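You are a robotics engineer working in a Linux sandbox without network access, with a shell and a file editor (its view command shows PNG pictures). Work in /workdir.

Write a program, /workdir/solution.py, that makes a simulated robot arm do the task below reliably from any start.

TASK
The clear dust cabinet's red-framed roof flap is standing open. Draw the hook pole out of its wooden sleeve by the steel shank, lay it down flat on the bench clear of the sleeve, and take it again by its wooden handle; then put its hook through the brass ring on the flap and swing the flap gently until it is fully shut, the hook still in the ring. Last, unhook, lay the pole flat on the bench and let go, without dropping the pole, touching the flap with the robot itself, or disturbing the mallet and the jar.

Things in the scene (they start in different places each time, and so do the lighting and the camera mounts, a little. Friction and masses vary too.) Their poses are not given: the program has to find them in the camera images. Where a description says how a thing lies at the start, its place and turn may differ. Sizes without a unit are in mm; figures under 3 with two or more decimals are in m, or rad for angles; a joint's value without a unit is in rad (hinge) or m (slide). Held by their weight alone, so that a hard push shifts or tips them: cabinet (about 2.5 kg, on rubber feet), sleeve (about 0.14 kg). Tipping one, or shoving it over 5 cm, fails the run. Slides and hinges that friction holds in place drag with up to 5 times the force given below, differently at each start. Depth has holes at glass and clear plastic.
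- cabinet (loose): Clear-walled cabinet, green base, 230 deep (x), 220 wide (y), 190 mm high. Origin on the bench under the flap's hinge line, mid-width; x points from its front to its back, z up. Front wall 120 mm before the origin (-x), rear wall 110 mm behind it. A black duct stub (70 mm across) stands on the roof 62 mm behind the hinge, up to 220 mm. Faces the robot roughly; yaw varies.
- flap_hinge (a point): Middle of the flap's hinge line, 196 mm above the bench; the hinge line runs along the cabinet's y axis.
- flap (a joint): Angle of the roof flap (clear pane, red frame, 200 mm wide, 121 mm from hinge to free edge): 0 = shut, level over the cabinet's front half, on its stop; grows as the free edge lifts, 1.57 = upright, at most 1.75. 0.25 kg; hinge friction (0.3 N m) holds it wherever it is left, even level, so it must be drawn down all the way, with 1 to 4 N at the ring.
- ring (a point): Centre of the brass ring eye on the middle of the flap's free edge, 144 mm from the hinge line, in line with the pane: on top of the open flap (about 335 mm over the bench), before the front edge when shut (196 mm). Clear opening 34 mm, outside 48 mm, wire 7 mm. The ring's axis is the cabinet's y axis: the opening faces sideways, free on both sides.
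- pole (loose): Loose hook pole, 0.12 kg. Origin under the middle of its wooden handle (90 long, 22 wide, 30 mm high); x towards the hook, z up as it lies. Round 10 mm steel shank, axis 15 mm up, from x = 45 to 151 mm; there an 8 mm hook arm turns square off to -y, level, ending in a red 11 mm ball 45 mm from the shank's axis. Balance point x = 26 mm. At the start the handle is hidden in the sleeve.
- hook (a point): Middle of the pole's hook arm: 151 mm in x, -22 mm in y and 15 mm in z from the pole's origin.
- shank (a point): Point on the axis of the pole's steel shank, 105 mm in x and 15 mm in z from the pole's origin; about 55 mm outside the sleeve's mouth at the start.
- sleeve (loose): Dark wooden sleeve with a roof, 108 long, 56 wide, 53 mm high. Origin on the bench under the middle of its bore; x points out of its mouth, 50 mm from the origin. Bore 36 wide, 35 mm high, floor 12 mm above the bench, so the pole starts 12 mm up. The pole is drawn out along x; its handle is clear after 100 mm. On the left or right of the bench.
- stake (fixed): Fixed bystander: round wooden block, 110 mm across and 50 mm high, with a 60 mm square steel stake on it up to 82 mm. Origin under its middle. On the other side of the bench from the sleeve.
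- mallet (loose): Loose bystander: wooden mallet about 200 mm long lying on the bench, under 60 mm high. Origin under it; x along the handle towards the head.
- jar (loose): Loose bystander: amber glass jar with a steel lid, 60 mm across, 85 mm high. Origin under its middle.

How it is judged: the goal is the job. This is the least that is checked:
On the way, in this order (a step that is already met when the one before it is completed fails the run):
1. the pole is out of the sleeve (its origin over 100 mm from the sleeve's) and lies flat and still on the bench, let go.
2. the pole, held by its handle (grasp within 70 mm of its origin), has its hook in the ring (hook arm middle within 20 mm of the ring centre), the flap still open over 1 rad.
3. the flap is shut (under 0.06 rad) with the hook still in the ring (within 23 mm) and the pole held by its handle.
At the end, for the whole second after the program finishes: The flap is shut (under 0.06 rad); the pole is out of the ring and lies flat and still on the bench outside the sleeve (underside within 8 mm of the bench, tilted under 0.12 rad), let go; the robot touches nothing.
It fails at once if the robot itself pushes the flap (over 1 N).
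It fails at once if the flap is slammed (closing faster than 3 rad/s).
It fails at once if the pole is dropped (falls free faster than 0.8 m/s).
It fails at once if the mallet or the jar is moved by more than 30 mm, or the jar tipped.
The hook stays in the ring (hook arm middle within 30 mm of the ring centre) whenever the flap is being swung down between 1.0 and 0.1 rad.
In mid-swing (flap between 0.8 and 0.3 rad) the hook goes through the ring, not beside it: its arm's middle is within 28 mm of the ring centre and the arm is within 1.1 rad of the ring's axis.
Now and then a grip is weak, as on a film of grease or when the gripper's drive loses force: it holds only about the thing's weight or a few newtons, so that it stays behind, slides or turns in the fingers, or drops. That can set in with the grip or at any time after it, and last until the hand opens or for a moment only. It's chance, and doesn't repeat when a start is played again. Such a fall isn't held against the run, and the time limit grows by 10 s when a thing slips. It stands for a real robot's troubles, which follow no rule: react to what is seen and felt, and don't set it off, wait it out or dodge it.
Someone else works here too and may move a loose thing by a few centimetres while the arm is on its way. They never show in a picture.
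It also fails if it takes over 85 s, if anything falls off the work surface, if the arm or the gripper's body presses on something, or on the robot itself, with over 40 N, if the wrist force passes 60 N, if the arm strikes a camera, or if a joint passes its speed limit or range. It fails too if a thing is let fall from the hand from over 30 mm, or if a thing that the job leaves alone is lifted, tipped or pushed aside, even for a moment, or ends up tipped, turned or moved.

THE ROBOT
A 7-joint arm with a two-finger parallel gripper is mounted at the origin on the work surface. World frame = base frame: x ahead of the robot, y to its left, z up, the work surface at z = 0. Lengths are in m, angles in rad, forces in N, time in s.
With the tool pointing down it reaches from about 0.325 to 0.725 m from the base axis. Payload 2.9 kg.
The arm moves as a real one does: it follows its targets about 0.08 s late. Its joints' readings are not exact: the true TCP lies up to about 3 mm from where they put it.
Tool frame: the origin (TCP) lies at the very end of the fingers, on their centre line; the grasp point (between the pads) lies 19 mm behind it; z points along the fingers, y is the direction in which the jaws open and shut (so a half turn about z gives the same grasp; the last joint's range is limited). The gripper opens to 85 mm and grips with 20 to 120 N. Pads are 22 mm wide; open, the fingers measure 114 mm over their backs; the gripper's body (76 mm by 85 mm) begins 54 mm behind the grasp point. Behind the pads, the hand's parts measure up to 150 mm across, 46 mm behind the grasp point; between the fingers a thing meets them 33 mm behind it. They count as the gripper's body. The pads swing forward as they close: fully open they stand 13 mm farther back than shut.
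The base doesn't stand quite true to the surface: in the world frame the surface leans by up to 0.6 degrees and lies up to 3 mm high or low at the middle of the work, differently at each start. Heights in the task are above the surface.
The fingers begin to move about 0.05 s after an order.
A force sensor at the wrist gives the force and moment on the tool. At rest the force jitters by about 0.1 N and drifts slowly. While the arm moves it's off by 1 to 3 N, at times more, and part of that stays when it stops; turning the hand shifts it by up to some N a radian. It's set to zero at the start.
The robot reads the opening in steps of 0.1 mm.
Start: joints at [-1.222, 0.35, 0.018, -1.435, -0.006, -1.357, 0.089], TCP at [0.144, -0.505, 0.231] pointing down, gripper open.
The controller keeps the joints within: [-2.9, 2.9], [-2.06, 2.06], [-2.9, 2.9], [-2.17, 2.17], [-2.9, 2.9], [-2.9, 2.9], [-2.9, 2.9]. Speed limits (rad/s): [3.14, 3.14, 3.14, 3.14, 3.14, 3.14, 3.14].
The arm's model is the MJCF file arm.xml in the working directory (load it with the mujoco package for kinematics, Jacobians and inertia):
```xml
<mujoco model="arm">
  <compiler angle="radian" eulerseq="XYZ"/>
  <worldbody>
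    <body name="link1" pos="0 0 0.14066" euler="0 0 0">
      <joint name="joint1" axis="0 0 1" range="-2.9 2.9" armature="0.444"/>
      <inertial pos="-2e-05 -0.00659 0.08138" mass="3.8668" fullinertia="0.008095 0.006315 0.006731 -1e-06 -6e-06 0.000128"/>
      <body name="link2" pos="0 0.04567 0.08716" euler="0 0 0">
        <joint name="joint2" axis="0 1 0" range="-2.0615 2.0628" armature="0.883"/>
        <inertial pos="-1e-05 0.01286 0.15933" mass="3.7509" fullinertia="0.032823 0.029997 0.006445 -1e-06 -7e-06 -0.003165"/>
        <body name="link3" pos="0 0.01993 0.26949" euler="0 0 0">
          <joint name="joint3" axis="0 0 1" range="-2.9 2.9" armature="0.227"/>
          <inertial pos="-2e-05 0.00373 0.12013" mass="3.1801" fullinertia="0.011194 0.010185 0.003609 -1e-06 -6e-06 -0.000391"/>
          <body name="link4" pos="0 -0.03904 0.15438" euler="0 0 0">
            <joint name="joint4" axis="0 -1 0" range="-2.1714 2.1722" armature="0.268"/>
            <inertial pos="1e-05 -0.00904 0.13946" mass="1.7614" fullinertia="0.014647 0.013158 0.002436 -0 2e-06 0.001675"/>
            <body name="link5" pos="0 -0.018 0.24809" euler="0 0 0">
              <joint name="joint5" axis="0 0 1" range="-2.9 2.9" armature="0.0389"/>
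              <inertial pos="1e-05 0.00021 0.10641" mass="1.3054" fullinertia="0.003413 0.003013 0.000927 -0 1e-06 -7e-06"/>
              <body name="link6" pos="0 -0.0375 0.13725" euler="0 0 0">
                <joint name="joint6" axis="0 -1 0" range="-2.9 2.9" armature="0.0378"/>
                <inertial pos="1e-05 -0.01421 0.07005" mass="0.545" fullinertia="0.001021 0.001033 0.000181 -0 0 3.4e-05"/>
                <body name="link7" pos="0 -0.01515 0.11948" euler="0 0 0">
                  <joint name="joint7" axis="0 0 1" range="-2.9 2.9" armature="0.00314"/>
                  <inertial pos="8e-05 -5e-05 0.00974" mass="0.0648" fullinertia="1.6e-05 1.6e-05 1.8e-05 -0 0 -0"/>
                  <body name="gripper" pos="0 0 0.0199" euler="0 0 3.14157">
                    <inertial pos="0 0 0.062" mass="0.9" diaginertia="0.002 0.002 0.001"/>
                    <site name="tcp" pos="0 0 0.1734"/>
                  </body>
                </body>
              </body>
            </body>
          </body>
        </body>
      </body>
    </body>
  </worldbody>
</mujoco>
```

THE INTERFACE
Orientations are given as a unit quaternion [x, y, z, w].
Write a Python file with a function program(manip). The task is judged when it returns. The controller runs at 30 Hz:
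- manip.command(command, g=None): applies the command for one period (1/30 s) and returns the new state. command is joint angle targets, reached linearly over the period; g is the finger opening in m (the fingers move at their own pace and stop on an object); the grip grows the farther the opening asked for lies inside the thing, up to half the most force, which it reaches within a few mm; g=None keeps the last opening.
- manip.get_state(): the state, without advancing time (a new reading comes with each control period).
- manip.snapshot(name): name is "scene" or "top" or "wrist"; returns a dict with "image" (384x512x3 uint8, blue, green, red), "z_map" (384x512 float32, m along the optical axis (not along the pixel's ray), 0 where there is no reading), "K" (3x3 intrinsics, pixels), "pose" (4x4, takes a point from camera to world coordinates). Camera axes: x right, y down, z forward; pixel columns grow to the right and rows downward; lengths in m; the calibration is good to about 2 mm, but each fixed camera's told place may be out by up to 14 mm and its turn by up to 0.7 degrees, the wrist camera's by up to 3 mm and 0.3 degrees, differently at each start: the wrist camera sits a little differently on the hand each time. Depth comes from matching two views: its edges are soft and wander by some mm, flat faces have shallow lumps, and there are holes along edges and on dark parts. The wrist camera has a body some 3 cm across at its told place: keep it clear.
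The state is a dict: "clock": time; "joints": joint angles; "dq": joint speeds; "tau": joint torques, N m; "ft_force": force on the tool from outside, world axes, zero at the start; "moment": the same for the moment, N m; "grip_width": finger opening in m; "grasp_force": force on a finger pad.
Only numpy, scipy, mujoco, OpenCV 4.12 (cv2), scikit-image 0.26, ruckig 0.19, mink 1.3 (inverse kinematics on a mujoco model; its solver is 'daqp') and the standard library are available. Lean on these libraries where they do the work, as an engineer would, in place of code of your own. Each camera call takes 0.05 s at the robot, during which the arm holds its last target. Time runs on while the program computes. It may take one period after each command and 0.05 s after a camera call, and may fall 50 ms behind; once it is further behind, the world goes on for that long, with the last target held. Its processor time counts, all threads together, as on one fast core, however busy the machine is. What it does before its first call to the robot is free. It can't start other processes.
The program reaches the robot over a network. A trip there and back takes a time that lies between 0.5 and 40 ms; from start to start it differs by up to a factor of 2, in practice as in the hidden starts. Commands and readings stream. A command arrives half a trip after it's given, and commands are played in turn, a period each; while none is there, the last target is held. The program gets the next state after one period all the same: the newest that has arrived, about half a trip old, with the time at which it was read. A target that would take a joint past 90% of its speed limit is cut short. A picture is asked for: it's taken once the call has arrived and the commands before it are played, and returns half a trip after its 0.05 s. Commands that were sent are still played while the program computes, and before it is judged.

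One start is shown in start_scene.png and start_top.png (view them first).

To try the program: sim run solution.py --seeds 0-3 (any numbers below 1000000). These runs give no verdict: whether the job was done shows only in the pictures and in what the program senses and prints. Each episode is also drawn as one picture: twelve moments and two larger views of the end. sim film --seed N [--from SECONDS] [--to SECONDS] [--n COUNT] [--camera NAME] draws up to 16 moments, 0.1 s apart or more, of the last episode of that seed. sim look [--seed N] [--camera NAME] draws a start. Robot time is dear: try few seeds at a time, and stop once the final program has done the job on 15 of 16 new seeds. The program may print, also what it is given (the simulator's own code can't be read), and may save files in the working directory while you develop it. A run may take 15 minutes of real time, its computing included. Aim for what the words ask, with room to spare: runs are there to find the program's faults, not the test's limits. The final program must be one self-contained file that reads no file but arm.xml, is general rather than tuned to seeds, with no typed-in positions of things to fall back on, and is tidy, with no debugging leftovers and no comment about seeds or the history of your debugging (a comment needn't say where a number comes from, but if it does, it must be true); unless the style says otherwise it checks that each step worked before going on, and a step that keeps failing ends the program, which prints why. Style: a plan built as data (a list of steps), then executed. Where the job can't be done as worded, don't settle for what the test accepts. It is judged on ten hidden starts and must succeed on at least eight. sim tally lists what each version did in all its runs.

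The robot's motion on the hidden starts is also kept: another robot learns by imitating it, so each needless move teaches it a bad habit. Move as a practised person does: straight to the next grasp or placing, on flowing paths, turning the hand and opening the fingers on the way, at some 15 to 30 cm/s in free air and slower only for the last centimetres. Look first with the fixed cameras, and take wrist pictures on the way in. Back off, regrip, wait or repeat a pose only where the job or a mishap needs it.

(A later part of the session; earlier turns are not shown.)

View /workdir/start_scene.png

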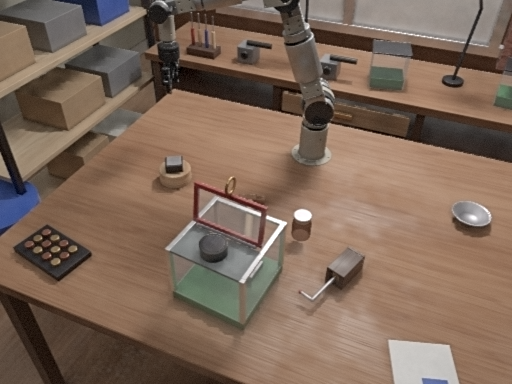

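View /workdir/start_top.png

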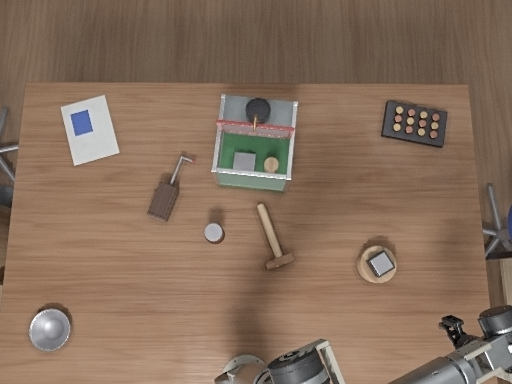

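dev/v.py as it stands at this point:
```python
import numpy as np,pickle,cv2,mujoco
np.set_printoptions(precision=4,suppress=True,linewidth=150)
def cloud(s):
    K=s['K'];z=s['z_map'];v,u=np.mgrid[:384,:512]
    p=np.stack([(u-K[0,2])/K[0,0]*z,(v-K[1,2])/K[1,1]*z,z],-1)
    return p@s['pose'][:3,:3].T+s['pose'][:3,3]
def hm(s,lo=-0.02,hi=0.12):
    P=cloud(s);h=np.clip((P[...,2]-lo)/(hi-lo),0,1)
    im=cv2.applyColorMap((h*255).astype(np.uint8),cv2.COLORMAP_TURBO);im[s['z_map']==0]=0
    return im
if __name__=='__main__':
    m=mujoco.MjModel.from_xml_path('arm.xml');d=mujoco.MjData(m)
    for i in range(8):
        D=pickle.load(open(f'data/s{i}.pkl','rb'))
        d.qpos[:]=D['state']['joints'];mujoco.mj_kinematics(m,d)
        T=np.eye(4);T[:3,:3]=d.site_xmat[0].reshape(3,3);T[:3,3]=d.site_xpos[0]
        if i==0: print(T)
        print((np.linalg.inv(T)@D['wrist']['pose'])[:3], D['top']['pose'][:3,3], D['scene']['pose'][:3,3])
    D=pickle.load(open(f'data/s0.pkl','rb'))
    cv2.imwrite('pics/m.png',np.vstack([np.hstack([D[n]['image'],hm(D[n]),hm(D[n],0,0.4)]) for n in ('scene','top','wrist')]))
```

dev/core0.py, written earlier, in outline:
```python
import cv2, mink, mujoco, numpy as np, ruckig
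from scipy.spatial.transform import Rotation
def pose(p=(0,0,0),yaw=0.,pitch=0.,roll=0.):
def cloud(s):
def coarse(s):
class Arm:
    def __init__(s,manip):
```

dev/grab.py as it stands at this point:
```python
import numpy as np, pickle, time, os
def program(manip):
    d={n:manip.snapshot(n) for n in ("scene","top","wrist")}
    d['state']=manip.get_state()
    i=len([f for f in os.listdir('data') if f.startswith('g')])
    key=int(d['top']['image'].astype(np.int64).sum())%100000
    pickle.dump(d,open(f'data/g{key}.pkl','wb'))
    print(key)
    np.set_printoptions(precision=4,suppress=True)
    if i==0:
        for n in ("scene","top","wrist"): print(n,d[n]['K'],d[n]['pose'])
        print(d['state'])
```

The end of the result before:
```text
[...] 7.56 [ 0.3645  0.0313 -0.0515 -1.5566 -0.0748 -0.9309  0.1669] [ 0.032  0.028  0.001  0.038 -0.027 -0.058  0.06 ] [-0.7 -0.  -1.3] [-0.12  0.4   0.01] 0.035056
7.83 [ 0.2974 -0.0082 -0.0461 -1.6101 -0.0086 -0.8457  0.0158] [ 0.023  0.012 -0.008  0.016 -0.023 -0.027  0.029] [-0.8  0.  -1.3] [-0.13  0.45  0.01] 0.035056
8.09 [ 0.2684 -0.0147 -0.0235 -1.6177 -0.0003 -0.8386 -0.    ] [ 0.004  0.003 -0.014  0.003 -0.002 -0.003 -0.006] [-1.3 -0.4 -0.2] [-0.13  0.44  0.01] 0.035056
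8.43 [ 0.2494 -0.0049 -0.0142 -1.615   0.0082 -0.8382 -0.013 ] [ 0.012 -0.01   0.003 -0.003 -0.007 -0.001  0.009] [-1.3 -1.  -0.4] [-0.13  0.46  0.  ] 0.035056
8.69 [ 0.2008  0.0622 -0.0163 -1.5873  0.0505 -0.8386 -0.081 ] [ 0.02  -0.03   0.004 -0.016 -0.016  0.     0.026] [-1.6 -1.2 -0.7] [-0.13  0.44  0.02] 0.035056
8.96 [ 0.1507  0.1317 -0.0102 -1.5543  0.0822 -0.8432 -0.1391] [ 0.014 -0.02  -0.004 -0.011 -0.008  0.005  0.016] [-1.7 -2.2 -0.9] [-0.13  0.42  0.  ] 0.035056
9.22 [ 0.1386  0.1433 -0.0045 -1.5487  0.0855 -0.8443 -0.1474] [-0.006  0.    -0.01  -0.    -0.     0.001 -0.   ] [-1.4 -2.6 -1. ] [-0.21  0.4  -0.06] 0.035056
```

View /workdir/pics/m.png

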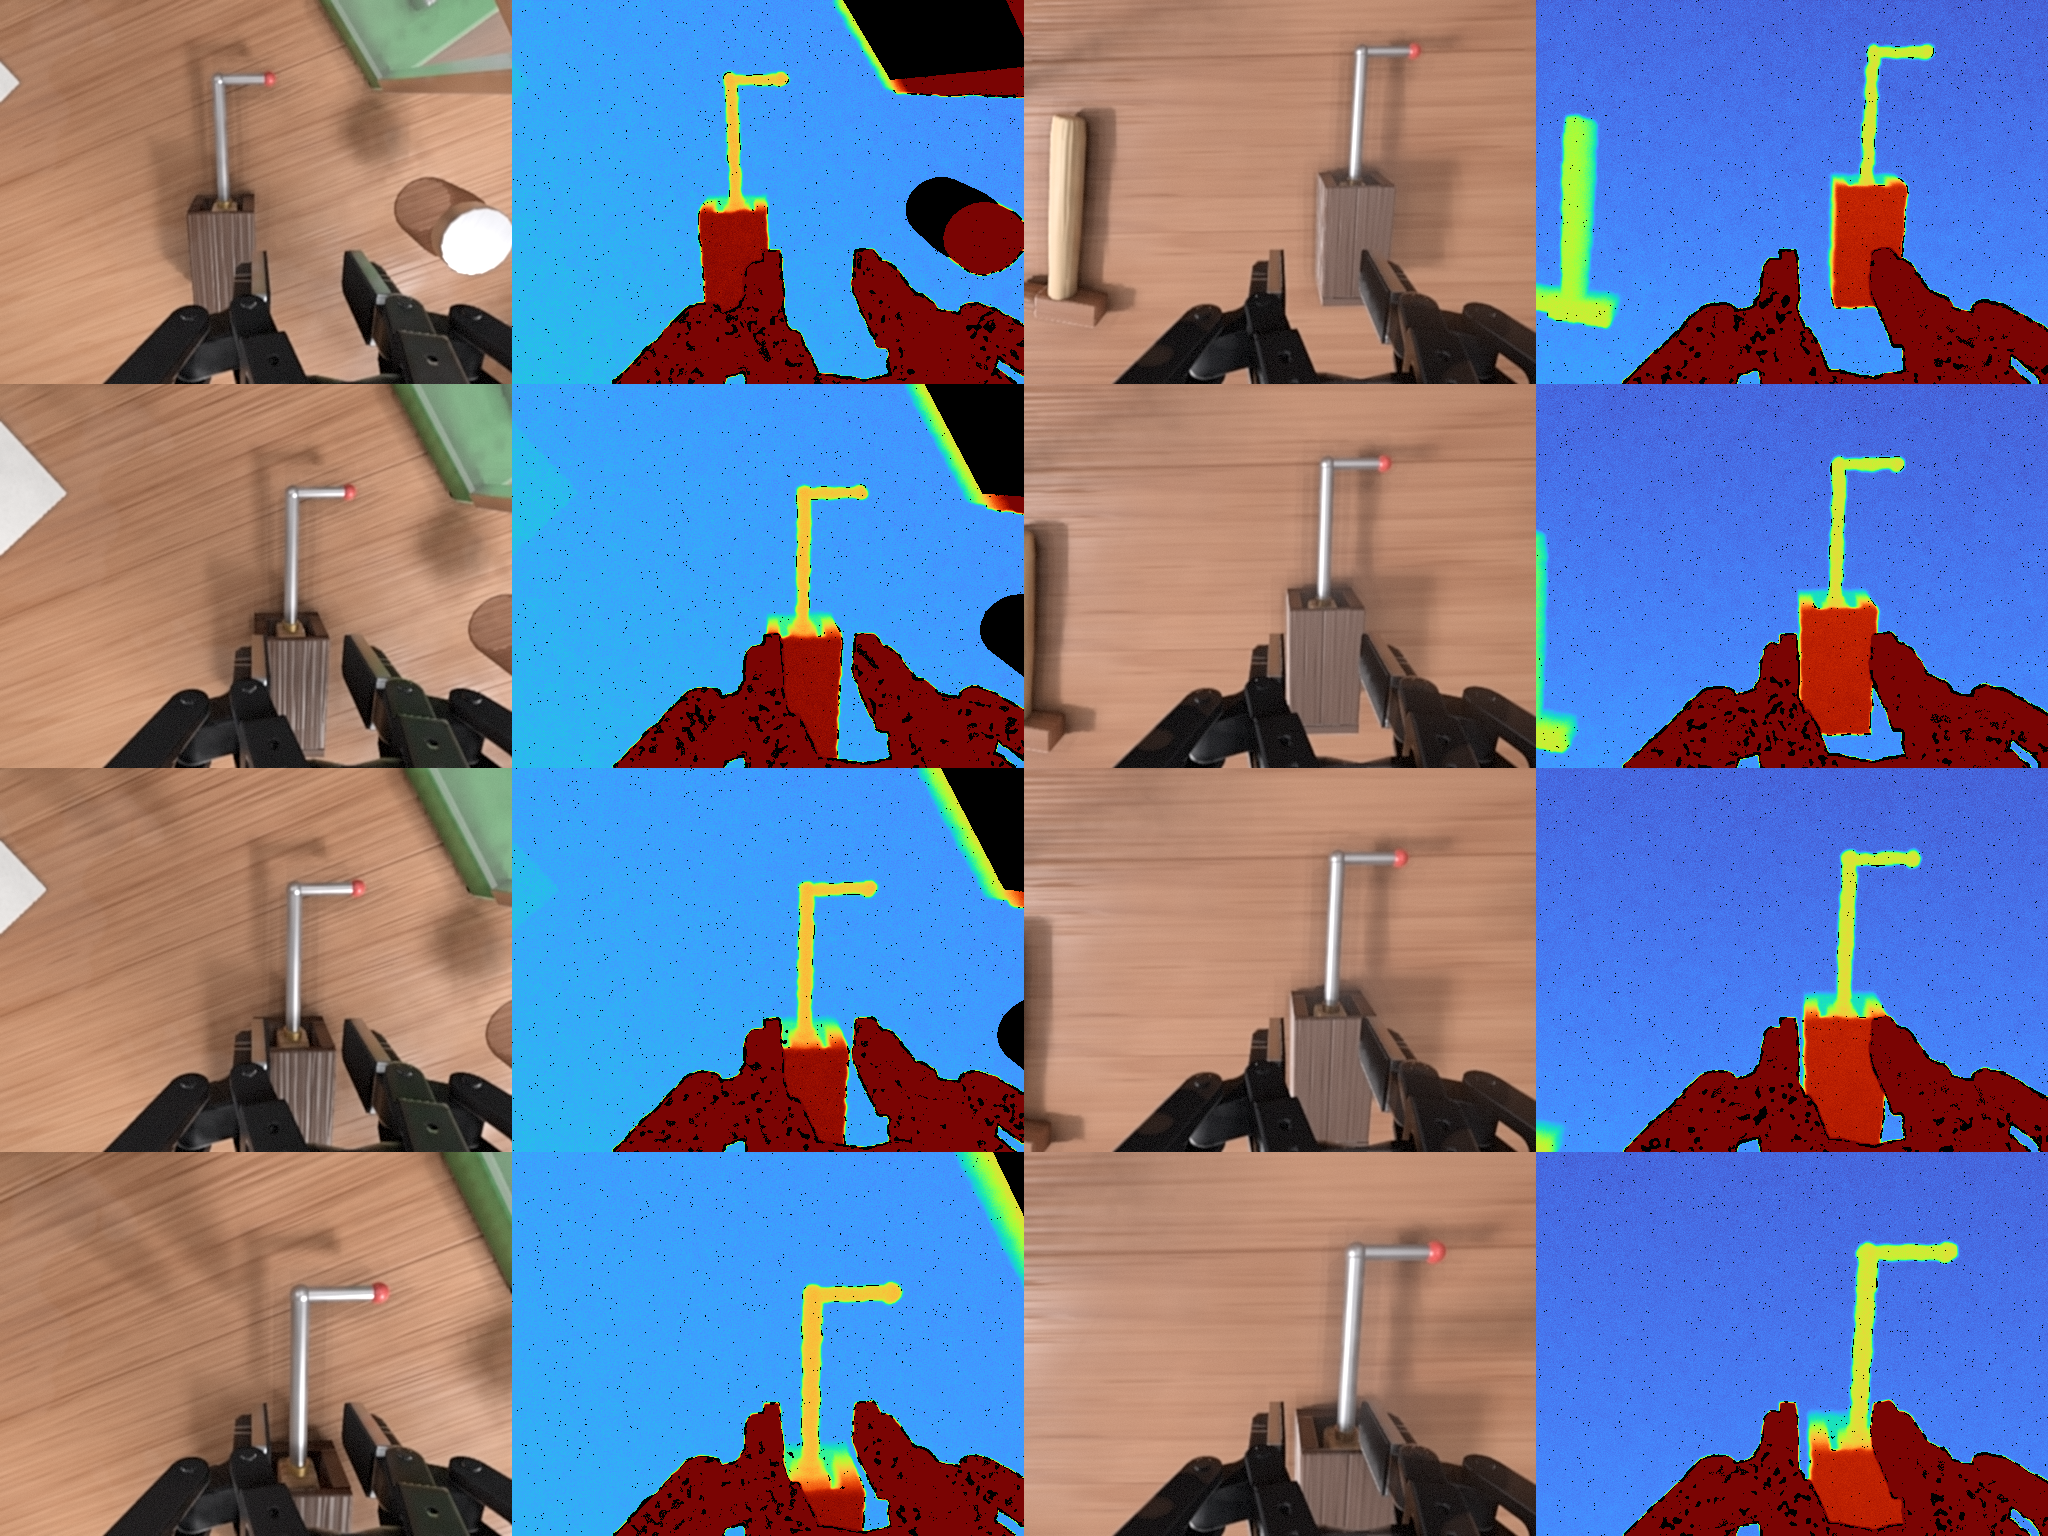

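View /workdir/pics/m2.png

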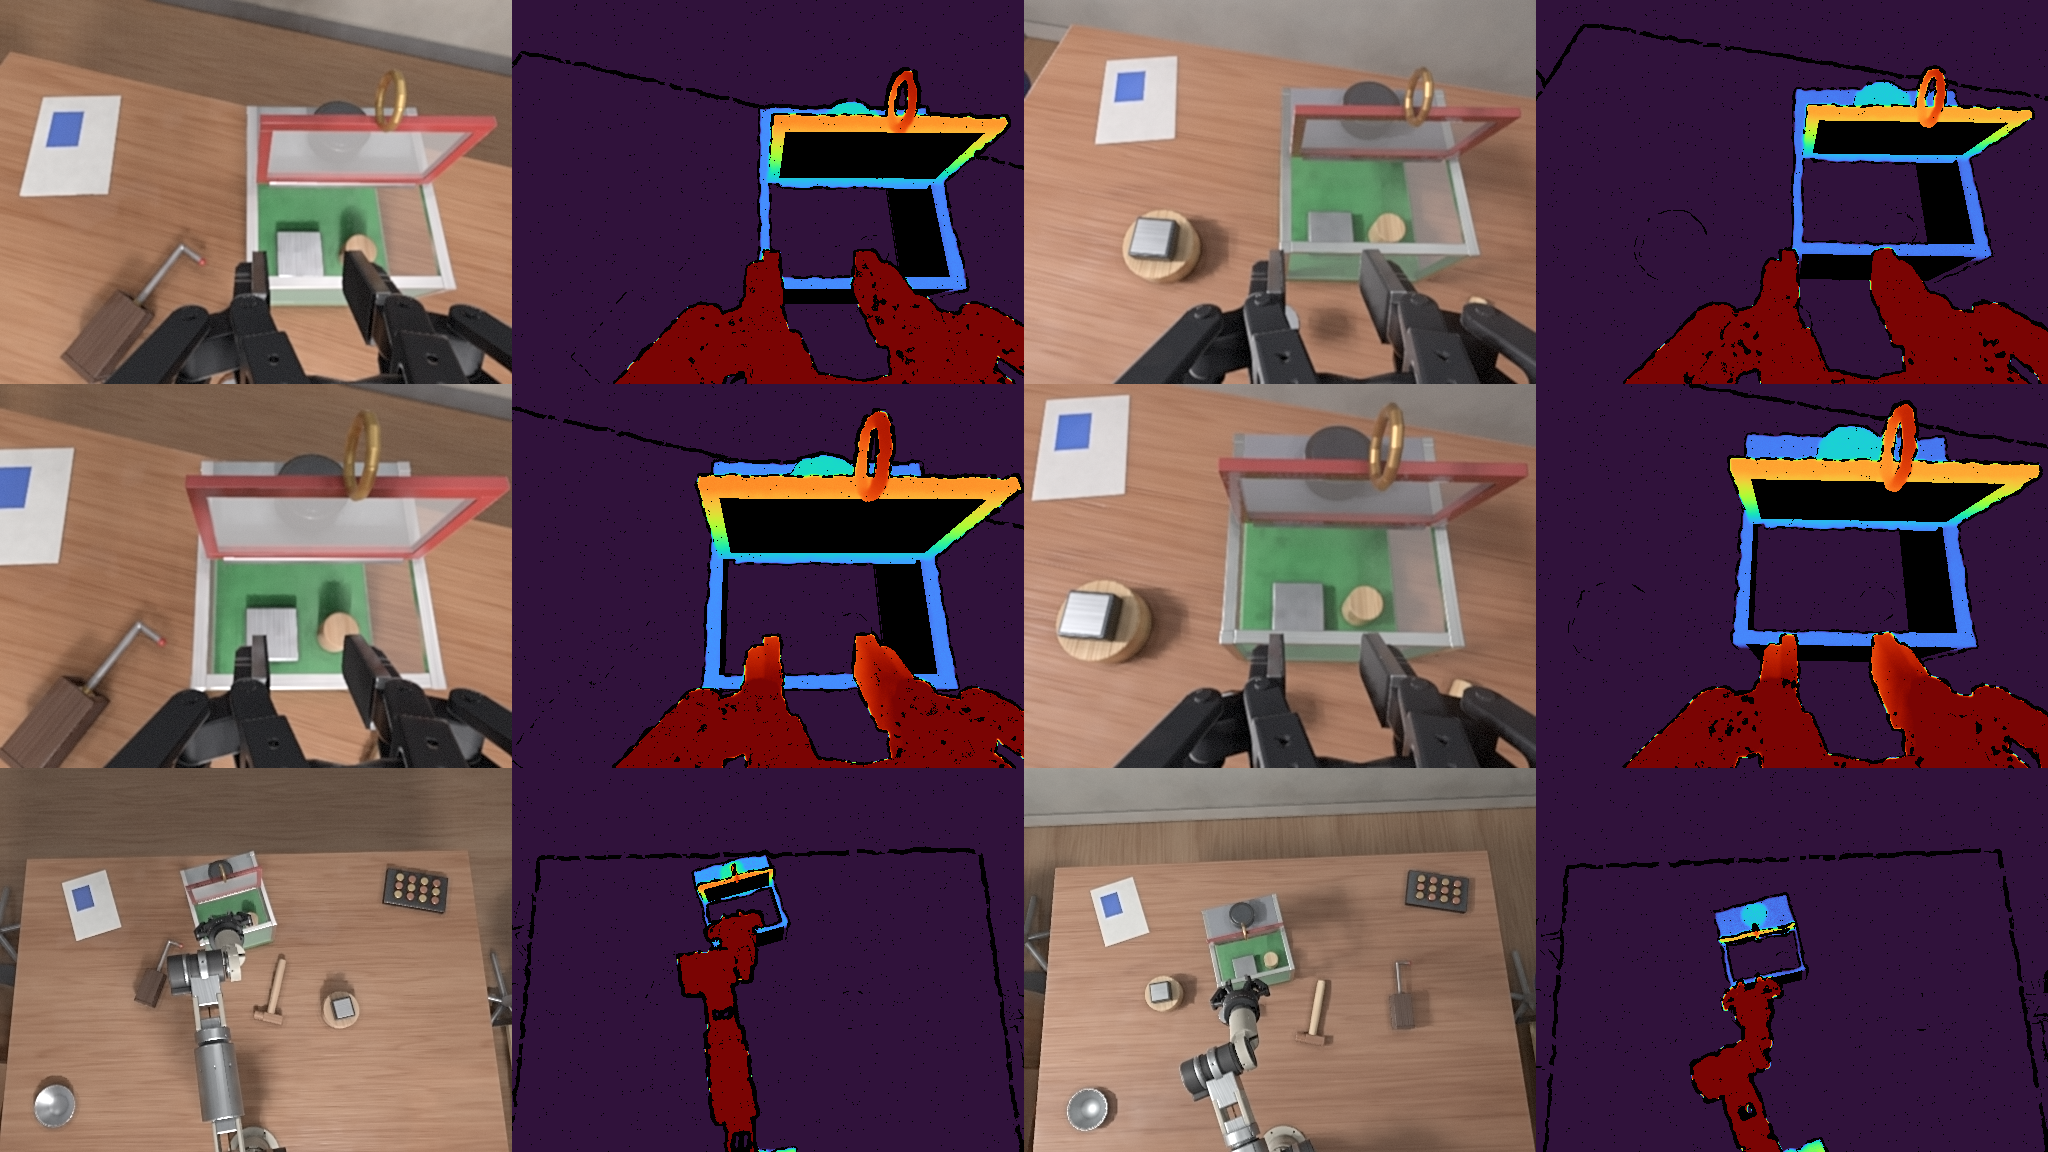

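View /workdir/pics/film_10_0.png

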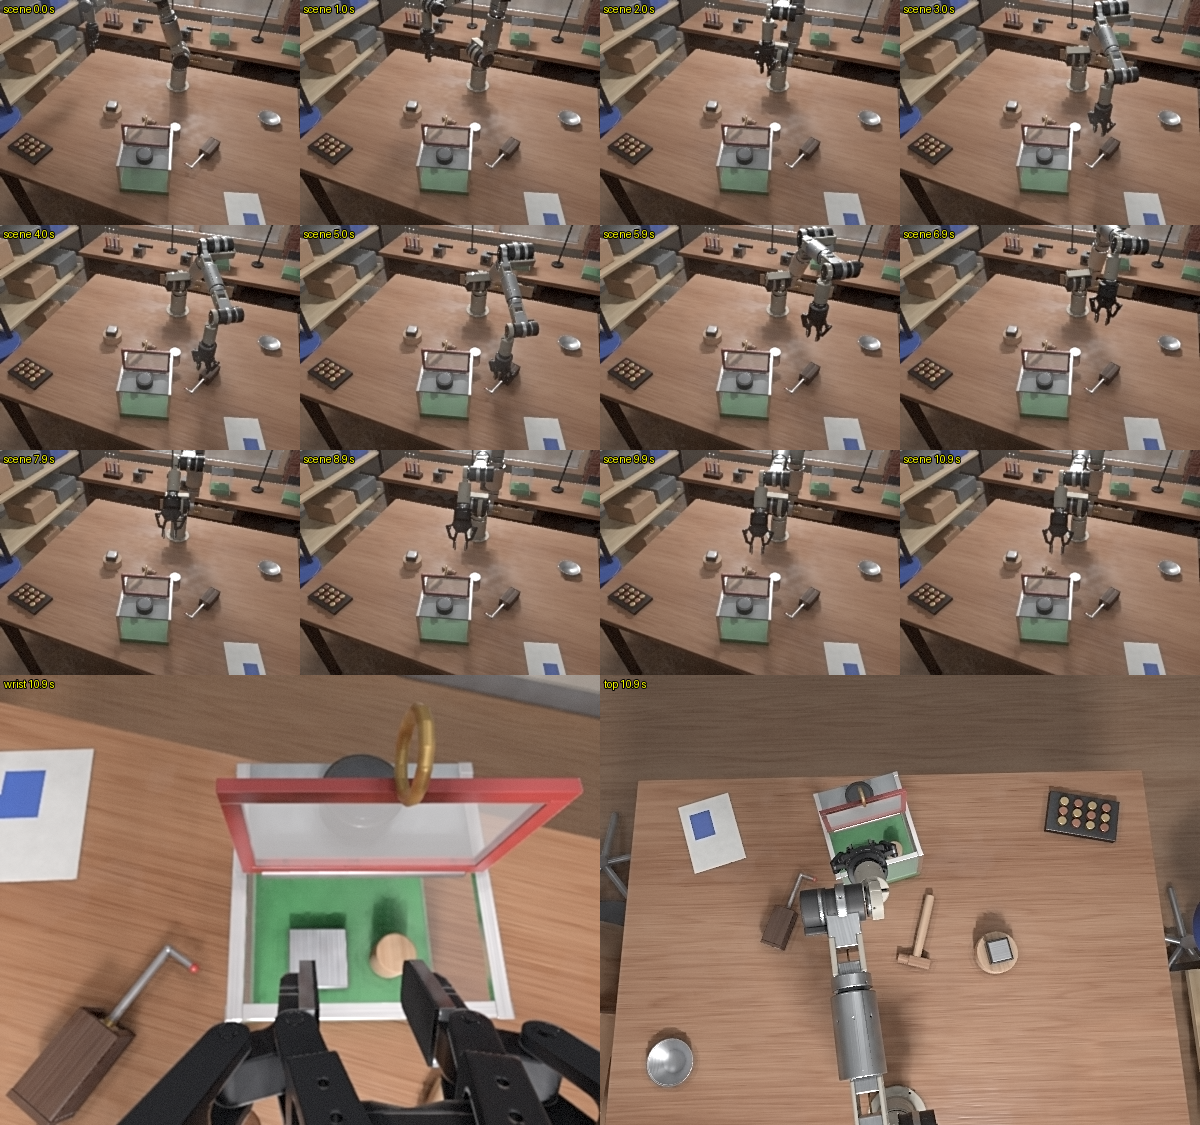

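```bash
cd /workdir; cat > dev/v4.py <<'E'
import sys;sys.path.insert(0,'dev')
from v import *
from core0 import pose
from scipy.optimize import least_squares
def box(p,c,h):
    q=abs(p-c)-h;return np.linalg.norm(np.maximum(q,0),axis=1)+np.minimum(q.max(1),0)
def loc(T,P): return (P-T[:3,3])@T[:3,:3]
def plot(P,C,ax,lim,sc):
    W=int((lim[1]-lim[0])*sc);H=int((lim[3]-lim[2])*sc);im=np.full((H,W,3),255,np.uint8)
    for g in np.arange(np.ceil(lim[0]*100),lim[1]*100): x=int((g/100-lim[0])*sc);im[:,min(x,W-1)]=(160,160,160) if g%5==0 else 230;
    for g in np.arange(np.ceil(lim[2]*100),lim[3]*100): y=H-1-int((g/100-lim[2])*sc);im[max(y,0)]=(160,160,160) if g%5==0 else 230
    u=((P[:,ax[0]]-lim[0])*sc).astype(int);v=H-1-((P[:,ax[1]]-lim[2])*sc).astype(int);k=(u>=0)&(u<W)&(v>=0)&(v<H);im[v[k],u[k]]=C[k]*0.8
    return im
if __name__=='__main__':
  rows=[]
  for f,x0 in (('w503',[0.73,0.066,0,0.245,1.6]),('w386',[0.61,0.09,0,0.2,1.4])):
    S,log=pickle.load(open(f'data/{f}.pkl','rb'))
    PP=[];CC=[]
    for k in 'cd':
        s=S[k];P=cloud(s);m=(s['z_map']>0.16)&(P[...,2]>0.15);PP.append(P[m]);CC.append(s['image'][m])
    P=np.vstack(PP);C=np.vstack(CC)
    def fr(x): 
        T=pose(x[:3],x[3]);return T,T@pose((0,0,0.196),pitch=x[4])
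    def res(x,P):
        T,F=fr(x);a=loc(T,P);b=loc(F,P)
        ring=np.hypot(np.hypot(b[:,0]+0.144,b[:,2])-0.0205,b[:,1])-0.0035
        fl=box(b,[-0.0605,0,0],[0.0605,0.1,0.005]);body=box(a,[-0.005,0,0.095],[0.115,0.11,0.095])
        return np.min([abs(ring),abs(fl),abs(body)],0)
    x=x0
    for sc in (0.01,0.002): x=least_squares(res,x,args=(P[::20],),loss='cauchy',f_scale=sc,x_scale=[1,1,1,10,10]).x
    print(x);T,F=fr(x);a=loc(T,P);b=loc(F,P)
    rows.append(np.hstack([plot(a,C,(0,2),(-.14,.14,.12,.40),1800),plot(a[a[:,2]<0.225],C[a[:,2]<0.225],(0,1),(-.14,.14,-.14,.14),1800),plot(b[abs(b[:,2])<0.025],C[abs(b[:,2])<0.025],(0,1),(-.2,.08,-.14,.14),1800),plot(b,C,(0,2),(-.175,-.105,-.035,.035),7200)[:504,:504]]))
  cv2.imwrite('pics/m.png',np.vstack(rows))
  # arm + hand in the tool frame
  T=log[-1][2];rows=[]
  for f in ('w503','w386'):
    S,log=pickle.load(open(f'data/{f}.pkl','rb'));T=log[-1][2]
    PP=[];CC=[]
    for k in ('top2','scene','d'):
        s=S[k];P=cloud(s);m=(s['z_map']>0)&(P[...,2]>0.3);PP.append(P[m]);CC.append(s['image'][m])
    a=loc(T,np.vstack(PP));C=np.vstack(CC);k=np.linalg.norm(a-[0,0,-.2],axis=1)<0.3
    ims=[plot(a[k],C[k],ax,(-.2,.2,-.45,.05),1400) for ax in ((0,2),(1,2))]
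    rows+= [cv2.erode(i,np.ones((2,2))) for i in ims]
  cv2.imwrite('pics/m2.png',np.hstack(rows))
E
python dev/v4.py
```

View /workdir/pics/m.png

View /workdir/pics/m2.png

```text
[0.7255 0.0529 0.0007 0.2544 1.5832]
[ 0.6136  0.0766 -0.0037  0.183   1.3941]
```

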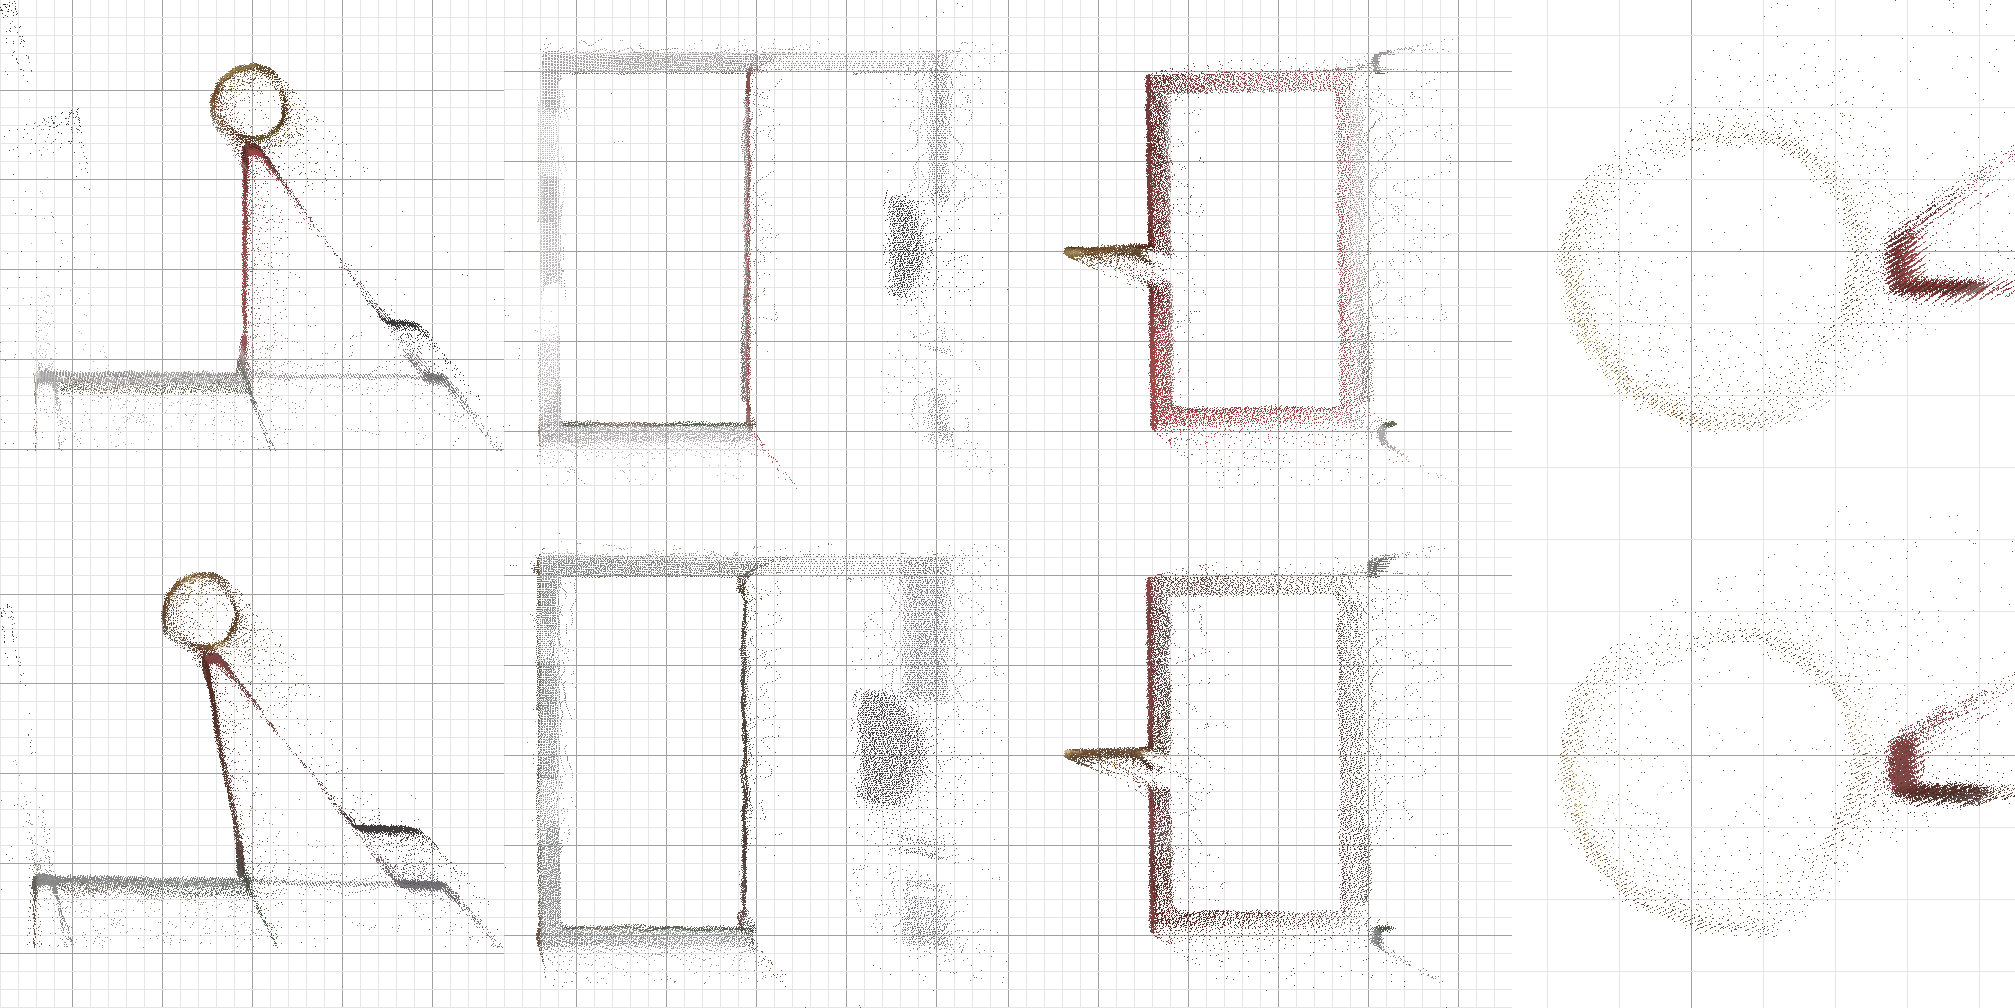

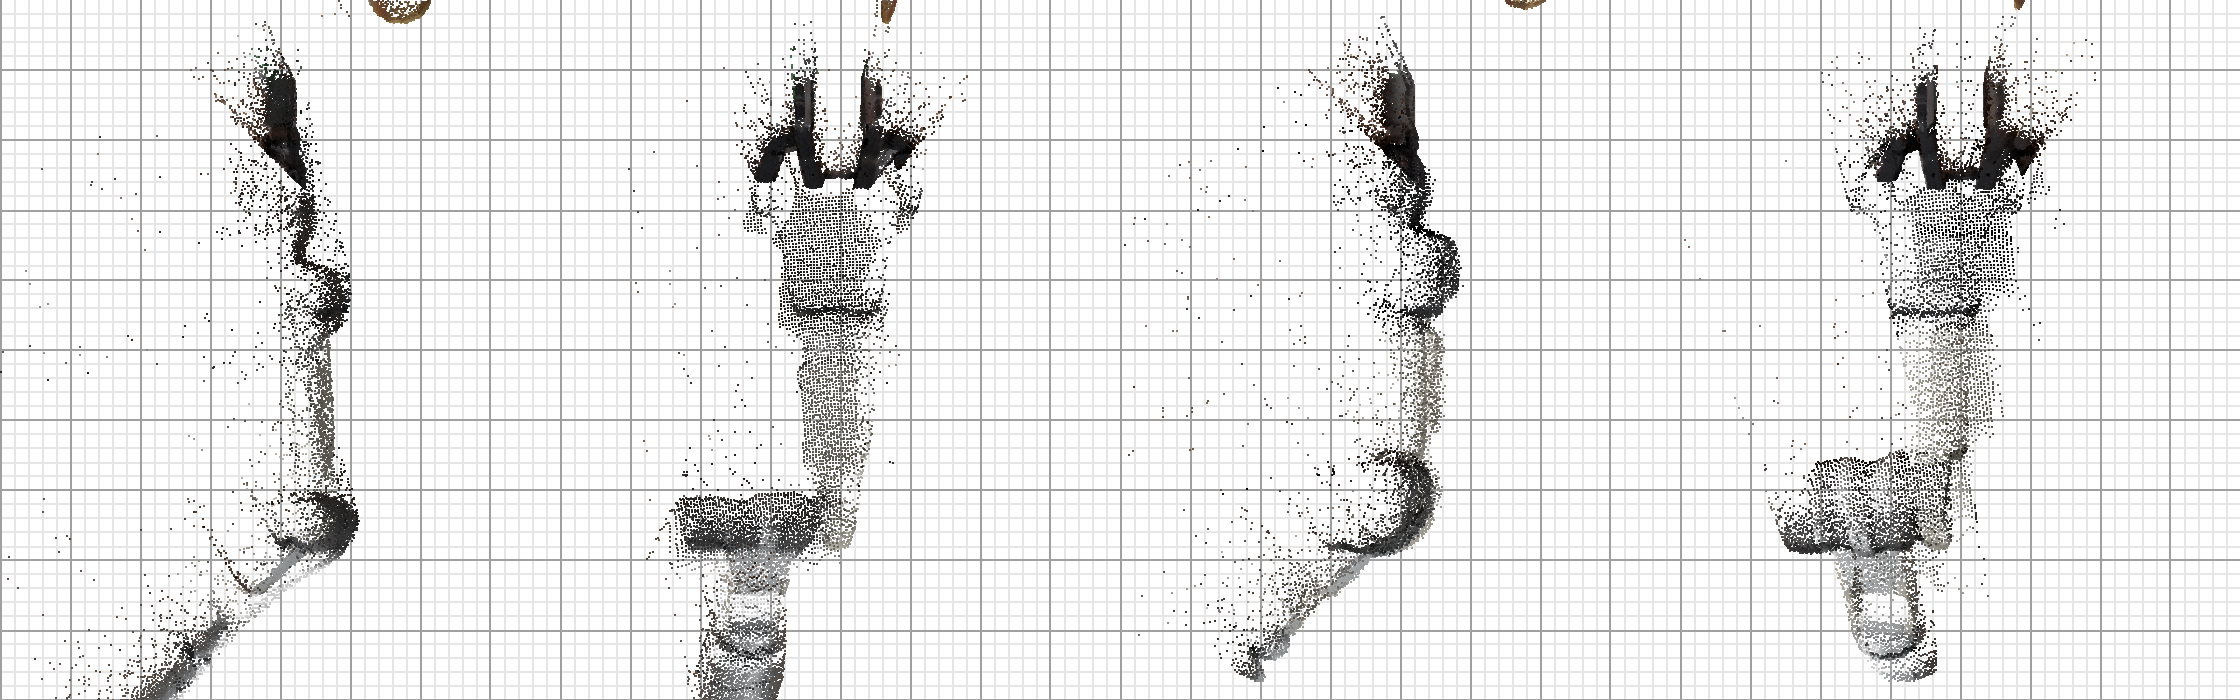

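```bash
cd /workdir; cat > dev/iktest.py <<'E'
import sys,time;sys.path.insert(0,'dev')
from core0 import *
np.set_printoptions(precision=2,suppress=True,linewidth=170)
model=mujoco.MjModel.from_xml_path('arm.xml');cfg=mink.Configuration(model)
task=mink.FrameTask('tcp','site',1.0,0.3);lim=[mink.ConfigurationLimit(model)]
def run(path,post,n=30):
    Q=[];E=[]
    for A,T in zip(path,path[1:]):
        w=Rotation.from_matrix(T[:3,:3]@A[:3,:3].T).as_rotvec()
        for i in range(1,n+1):
            u=i/n;X=np.eye(4);X[:3,3]=A[:3,3]+u*(T-A)[:3,3];X[:3,:3]=Rotation.from_rotvec(w*u).as_matrix()@A[:3,:3]
            task.set_target(mink.SE3.from_matrix(X))
            for k in range(2): cfg.integrate_inplace(mink.solve_ik(cfg,[task,post],1.0,'daqp',damping=3e-4,limits=lim),1.0)
            Q.append(cfg.q.copy());E.append(np.linalg.norm(task.compute_error(cfg)*[1,1,1,.15,.15,.15]))
    return np.array(Q),np.array(E)
for c5 in (0.003,0.007):
  post=mink.PostureTask(model,[0,0,0.01,0,c5,0,0]);post.set_target(np.zeros(7))
  for x,y in ((0.6,0.22),(0.52,0.38),(0.52,-0.38),(0.66,-0.25)):
    for d in (-0.7,-0.35,0,0.35):
        az=np.arctan2(y,x);yaw=az+d*np.sign(y)
        cfg.update(np.array([az,0.6,0,-1.3,0,-1.2,0]));G=pose((x,y,0.01),yaw)
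        run([G@pose((0.05,0,0))@DOWN]*2,post)
        t=time.time()
        Q,E=run([G@pose((0.05,0,0))@DOWN,G@pose(pitch=-0.61)@DOWN,G@pose((0,0,0.15),pitch=-0.61)@DOWN,pose((0.47,0.05,0.34),0,-0.61)@DOWN],post)
        print(c5,x,y,d,Q[29],'travel',abs(np.diff(Q,axis=0)).sum(0),'vmax %.2f'%(abs(np.diff(Q,axis=0)).max()*30),'err %.1f'%(E.max()*1e3))
print((time.time()-t)/180)
E
python dev/iktest.py; cat > dev/grab.py <<'E'
import numpy as np, pickle, os
def program(manip):
    d={n:manip.snapshot(n) for n in ("top","wrist")}
    d['state']=manip.get_state()
    key=int(d['top']['image'].astype(np.int64).sum())%100000
    pickle.dump(d,open(f'data/g{key}.pkl','wb'));print('KEY',key)
E
sim run dev/grab.py --seeds 11,14,17,23,24 | grep -E "^seed .*ran|KEY"
```

```text
0.003 0.6 0.22 -0.7 [ 0.85  0.75 -0.31 -1.82 -0.89 -0.38  1.8 ] travel [0.95 1.14 0.64 1.03 1.7  1.24 2.48] vmax 2.11 err 0.2
0.003 0.6 0.22 -0.35 [ 0.92  0.77 -0.48 -1.88 -0.44 -0.05  1.08] travel [1.09 1.28 0.95 0.95 1.28 1.85 1.6 ] vmax 1.49 err 0.2
0.003 0.6 0.22 0 [ 0.53  0.61 -0.11 -1.93 -0.04  0.    0.15] travel [0.35 1.12 0.26 1.03 0.29 1.95 0.39] vmax 1.18 err 0.1
0.003 0.6 0.22 0.35 [ 0.1   0.57  0.25 -1.86  0.57 -0.19 -0.95] travel [0.63 1.12 0.6  1.09 1.5  1.57 2.12] vmax 1.86 err 0.2
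0.003 0.52 0.38 -0.7 [ 1.12  0.76 -0.31 -1.81 -0.88 -0.38  1.79] travel [1.19 1.15 0.64 1.09 1.66 1.22 2.44] vmax 2.08 err 0.2
0.003 0.52 0.38 -0.35 [ 1.18  0.77 -0.47 -1.87 -0.45 -0.06  1.08] travel [1.31 1.28 0.94 1.03 1.25 1.84 1.58] vmax 1.48 err 0.2
0.003 0.52 0.38 0 [ 0.81  0.62 -0.11 -1.91 -0.04 -0.01  0.15] travel [0.58 1.13 0.28 1.11 0.34 1.95 0.46] vmax 1.18 err 0.1
0.003 0.52 0.38 0.35 [ 0.39  0.58  0.24 -1.84  0.56 -0.2  -0.94] travel [0.81 1.12 0.6  1.16 1.49 1.59 2.1 ] vmax 1.82 err 0.2
0.003 0.52 -0.38 -0.7 [-0.9   0.65  0.14 -1.68  0.78 -0.54 -1.5 ] travel [1.42 1.13 0.4  1.09 1.75 1.07 2.77] vmax 2.09 err 0.1
0.003 0.52 -0.38 -0.35 [-0.87  0.58  0.24 -1.84  0.56 -0.2  -0.94] travel [1.38 1.14 0.59 1.2  1.44 1.55 2.06] vmax 1.82 err 0.2
0.003 0.52 -0.38 0 [-0.45  0.62 -0.11 -1.91 -0.04 -0.01  0.15] travel [0.94 1.14 0.29 1.17 0.31 1.95 0.44] vmax 1.18 err 0.1
0.003 0.52 -0.38 0.35 [-0.08  0.77 -0.47 -1.87 -0.45 -0.06  1.08] travel [1.5  1.29 0.98 1.12 1.29 1.84 1.61] vmax 1.48 err 0.2
0.003 0.66 -0.25 -0.7 [-0.59  0.76  0.13 -1.48  0.68 -0.6  -1.37] travel [1.1  1.29 0.37 1.35 1.57 1.23 2.5 ] vmax 2.05 err 0.0
0.003 0.66 -0.25 -0.35 [-0.53  0.68  0.17 -1.65  0.47 -0.28 -0.83] travel [0.99 1.31 0.46 1.42 1.22 1.57 1.8 ] vmax 1.44 err 0.1
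0.003 0.66 -0.25 0 [-0.22  0.71 -0.08 -1.72 -0.04 -0.11  0.13] travel [0.65 1.31 0.21 1.37 0.27 1.91 0.4 ] vmax 1.52 err 0.0
0.003 0.66 -0.25 0.35 [ 0.06  0.81 -0.35 -1.69 -0.46 -0.17  1.03] travel [1.03 1.36 0.72 1.32 1.1  1.8  1.41] vmax 1.42 err 0.2
0.007 0.6 0.22 -0.7 [ 1.01  0.85 -0.53 -1.75 -0.43 -0.32  1.45] travel [1.31 1.3  1.04 0.93 1.02 1.3  1.77] vmax 1.38 err 0.2
0.007 0.6 0.22 -0.35 [ 0.93  0.78 -0.5  -1.85 -0.18 -0.07  0.83] travel [1.16 1.27 0.99 0.96 0.89 1.79 1.08] vmax 1.11 err 0.2
0.007 0.6 0.22 0 [ 0.53  0.61 -0.11 -1.92 -0.01 -0.    0.13] travel [0.39 1.12 0.29 1.05 0.3  1.94 0.37] vmax 1.16 err 0.1
0.007 0.6 0.22 0.35 [ 0.03  0.56  0.36 -1.91  0.32 -0.14 -0.72] travel [0.77 1.12 0.79 1.14 1.   1.65 1.62] vmax 1.31 err 0.2
0.007 0.52 0.38 -0.7 [ 1.28  0.86 -0.52 -1.73 -0.43 -0.33  1.45] travel [1.55 1.29 1.01 1.   1.02 1.29 1.74] vmax 1.54 err 0.2
0.007 0.52 0.38 -0.35 [ 1.2   0.78 -0.49 -1.83 -0.18 -0.08  0.83] travel [1.4  1.27 0.96 1.04 0.91 1.79 1.08] vmax 1.11 err 0.2
0.007 0.52 0.38 0 [ 0.81  0.62 -0.11 -1.91 -0.02 -0.01  0.13] travel [0.63 1.13 0.31 1.13 0.35 1.94 0.45] vmax 1.16 err 0.1
0.007 0.52 0.38 0.35 [ 0.32  0.57  0.35 -1.89  0.32 -0.15 -0.72] travel [0.88 1.13 0.78 1.2  0.99 1.67 1.61] vmax 1.44 err 0.2
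0.007 0.52 -0.38 -0.7 [-1.04  0.64  0.33 -1.73  0.6  -0.47 -1.37] travel [1.67 1.13 0.73 1.13 1.39 1.15 2.49] vmax 2.11 err 0.2
0.007 0.52 -0.38 -0.35 [-0.95  0.57  0.35 -1.89  0.32 -0.15 -0.72] travel [1.51 1.14 0.76 1.24 0.95 1.65 1.57] vmax 1.31 err 0.2
0.007 0.52 -0.38 0 [-0.45  0.62 -0.11 -1.91 -0.02 -0.01  0.13] travel [0.83 1.15 0.32 1.19 0.23 1.94 0.35] vmax 1.16 err 0.1
0.007 0.52 -0.38 0.35 [-0.06  0.78 -0.49 -1.83 -0.18 -0.08  0.83] travel [1.09 1.29 1.06 1.13 0.9  1.79 1.09] vmax 1.11 err 0.2
0.007 0.66 -0.25 -0.7 [-0.7   0.74  0.29 -1.53  0.51 -0.54 -1.25] travel [1.3  1.29 0.64 1.38 1.22 1.28 2.26] vmax 2.05 err 0.1
0.007 0.66 -0.25 -0.35 [-0.59  0.67  0.27 -1.68  0.28 -0.25 -0.67] travel [1.09 1.31 0.6  1.44 0.8  1.63 1.45] vmax 1.41 err 0.1
0.007 0.66 -0.25 0 [-0.22  0.71 -0.08 -1.72 -0.02 -0.11  0.12] travel [0.58 1.31 0.23 1.39 0.23 1.91 0.35] vmax 1.52 err 0.1
0.007 0.66 -0.25 0.35 [ 0.1   0.84 -0.4  -1.65 -0.23 -0.18  0.82] travel [0.79 1.38 0.85 1.32 0.59 1.77 0.9 ] vmax 1.42 err 0.1
0.0002360224723815918
seed 11: ran (1.42 s)
    KEY 45966
seed 14: ran (1.44 s)
    KEY 4179
seed 17: ran (1.42 s)
    KEY 48613
seed 23: ran (1.43 s)
    KEY 52342
seed 24: ran (1.45 s)
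    KEY 91548
```

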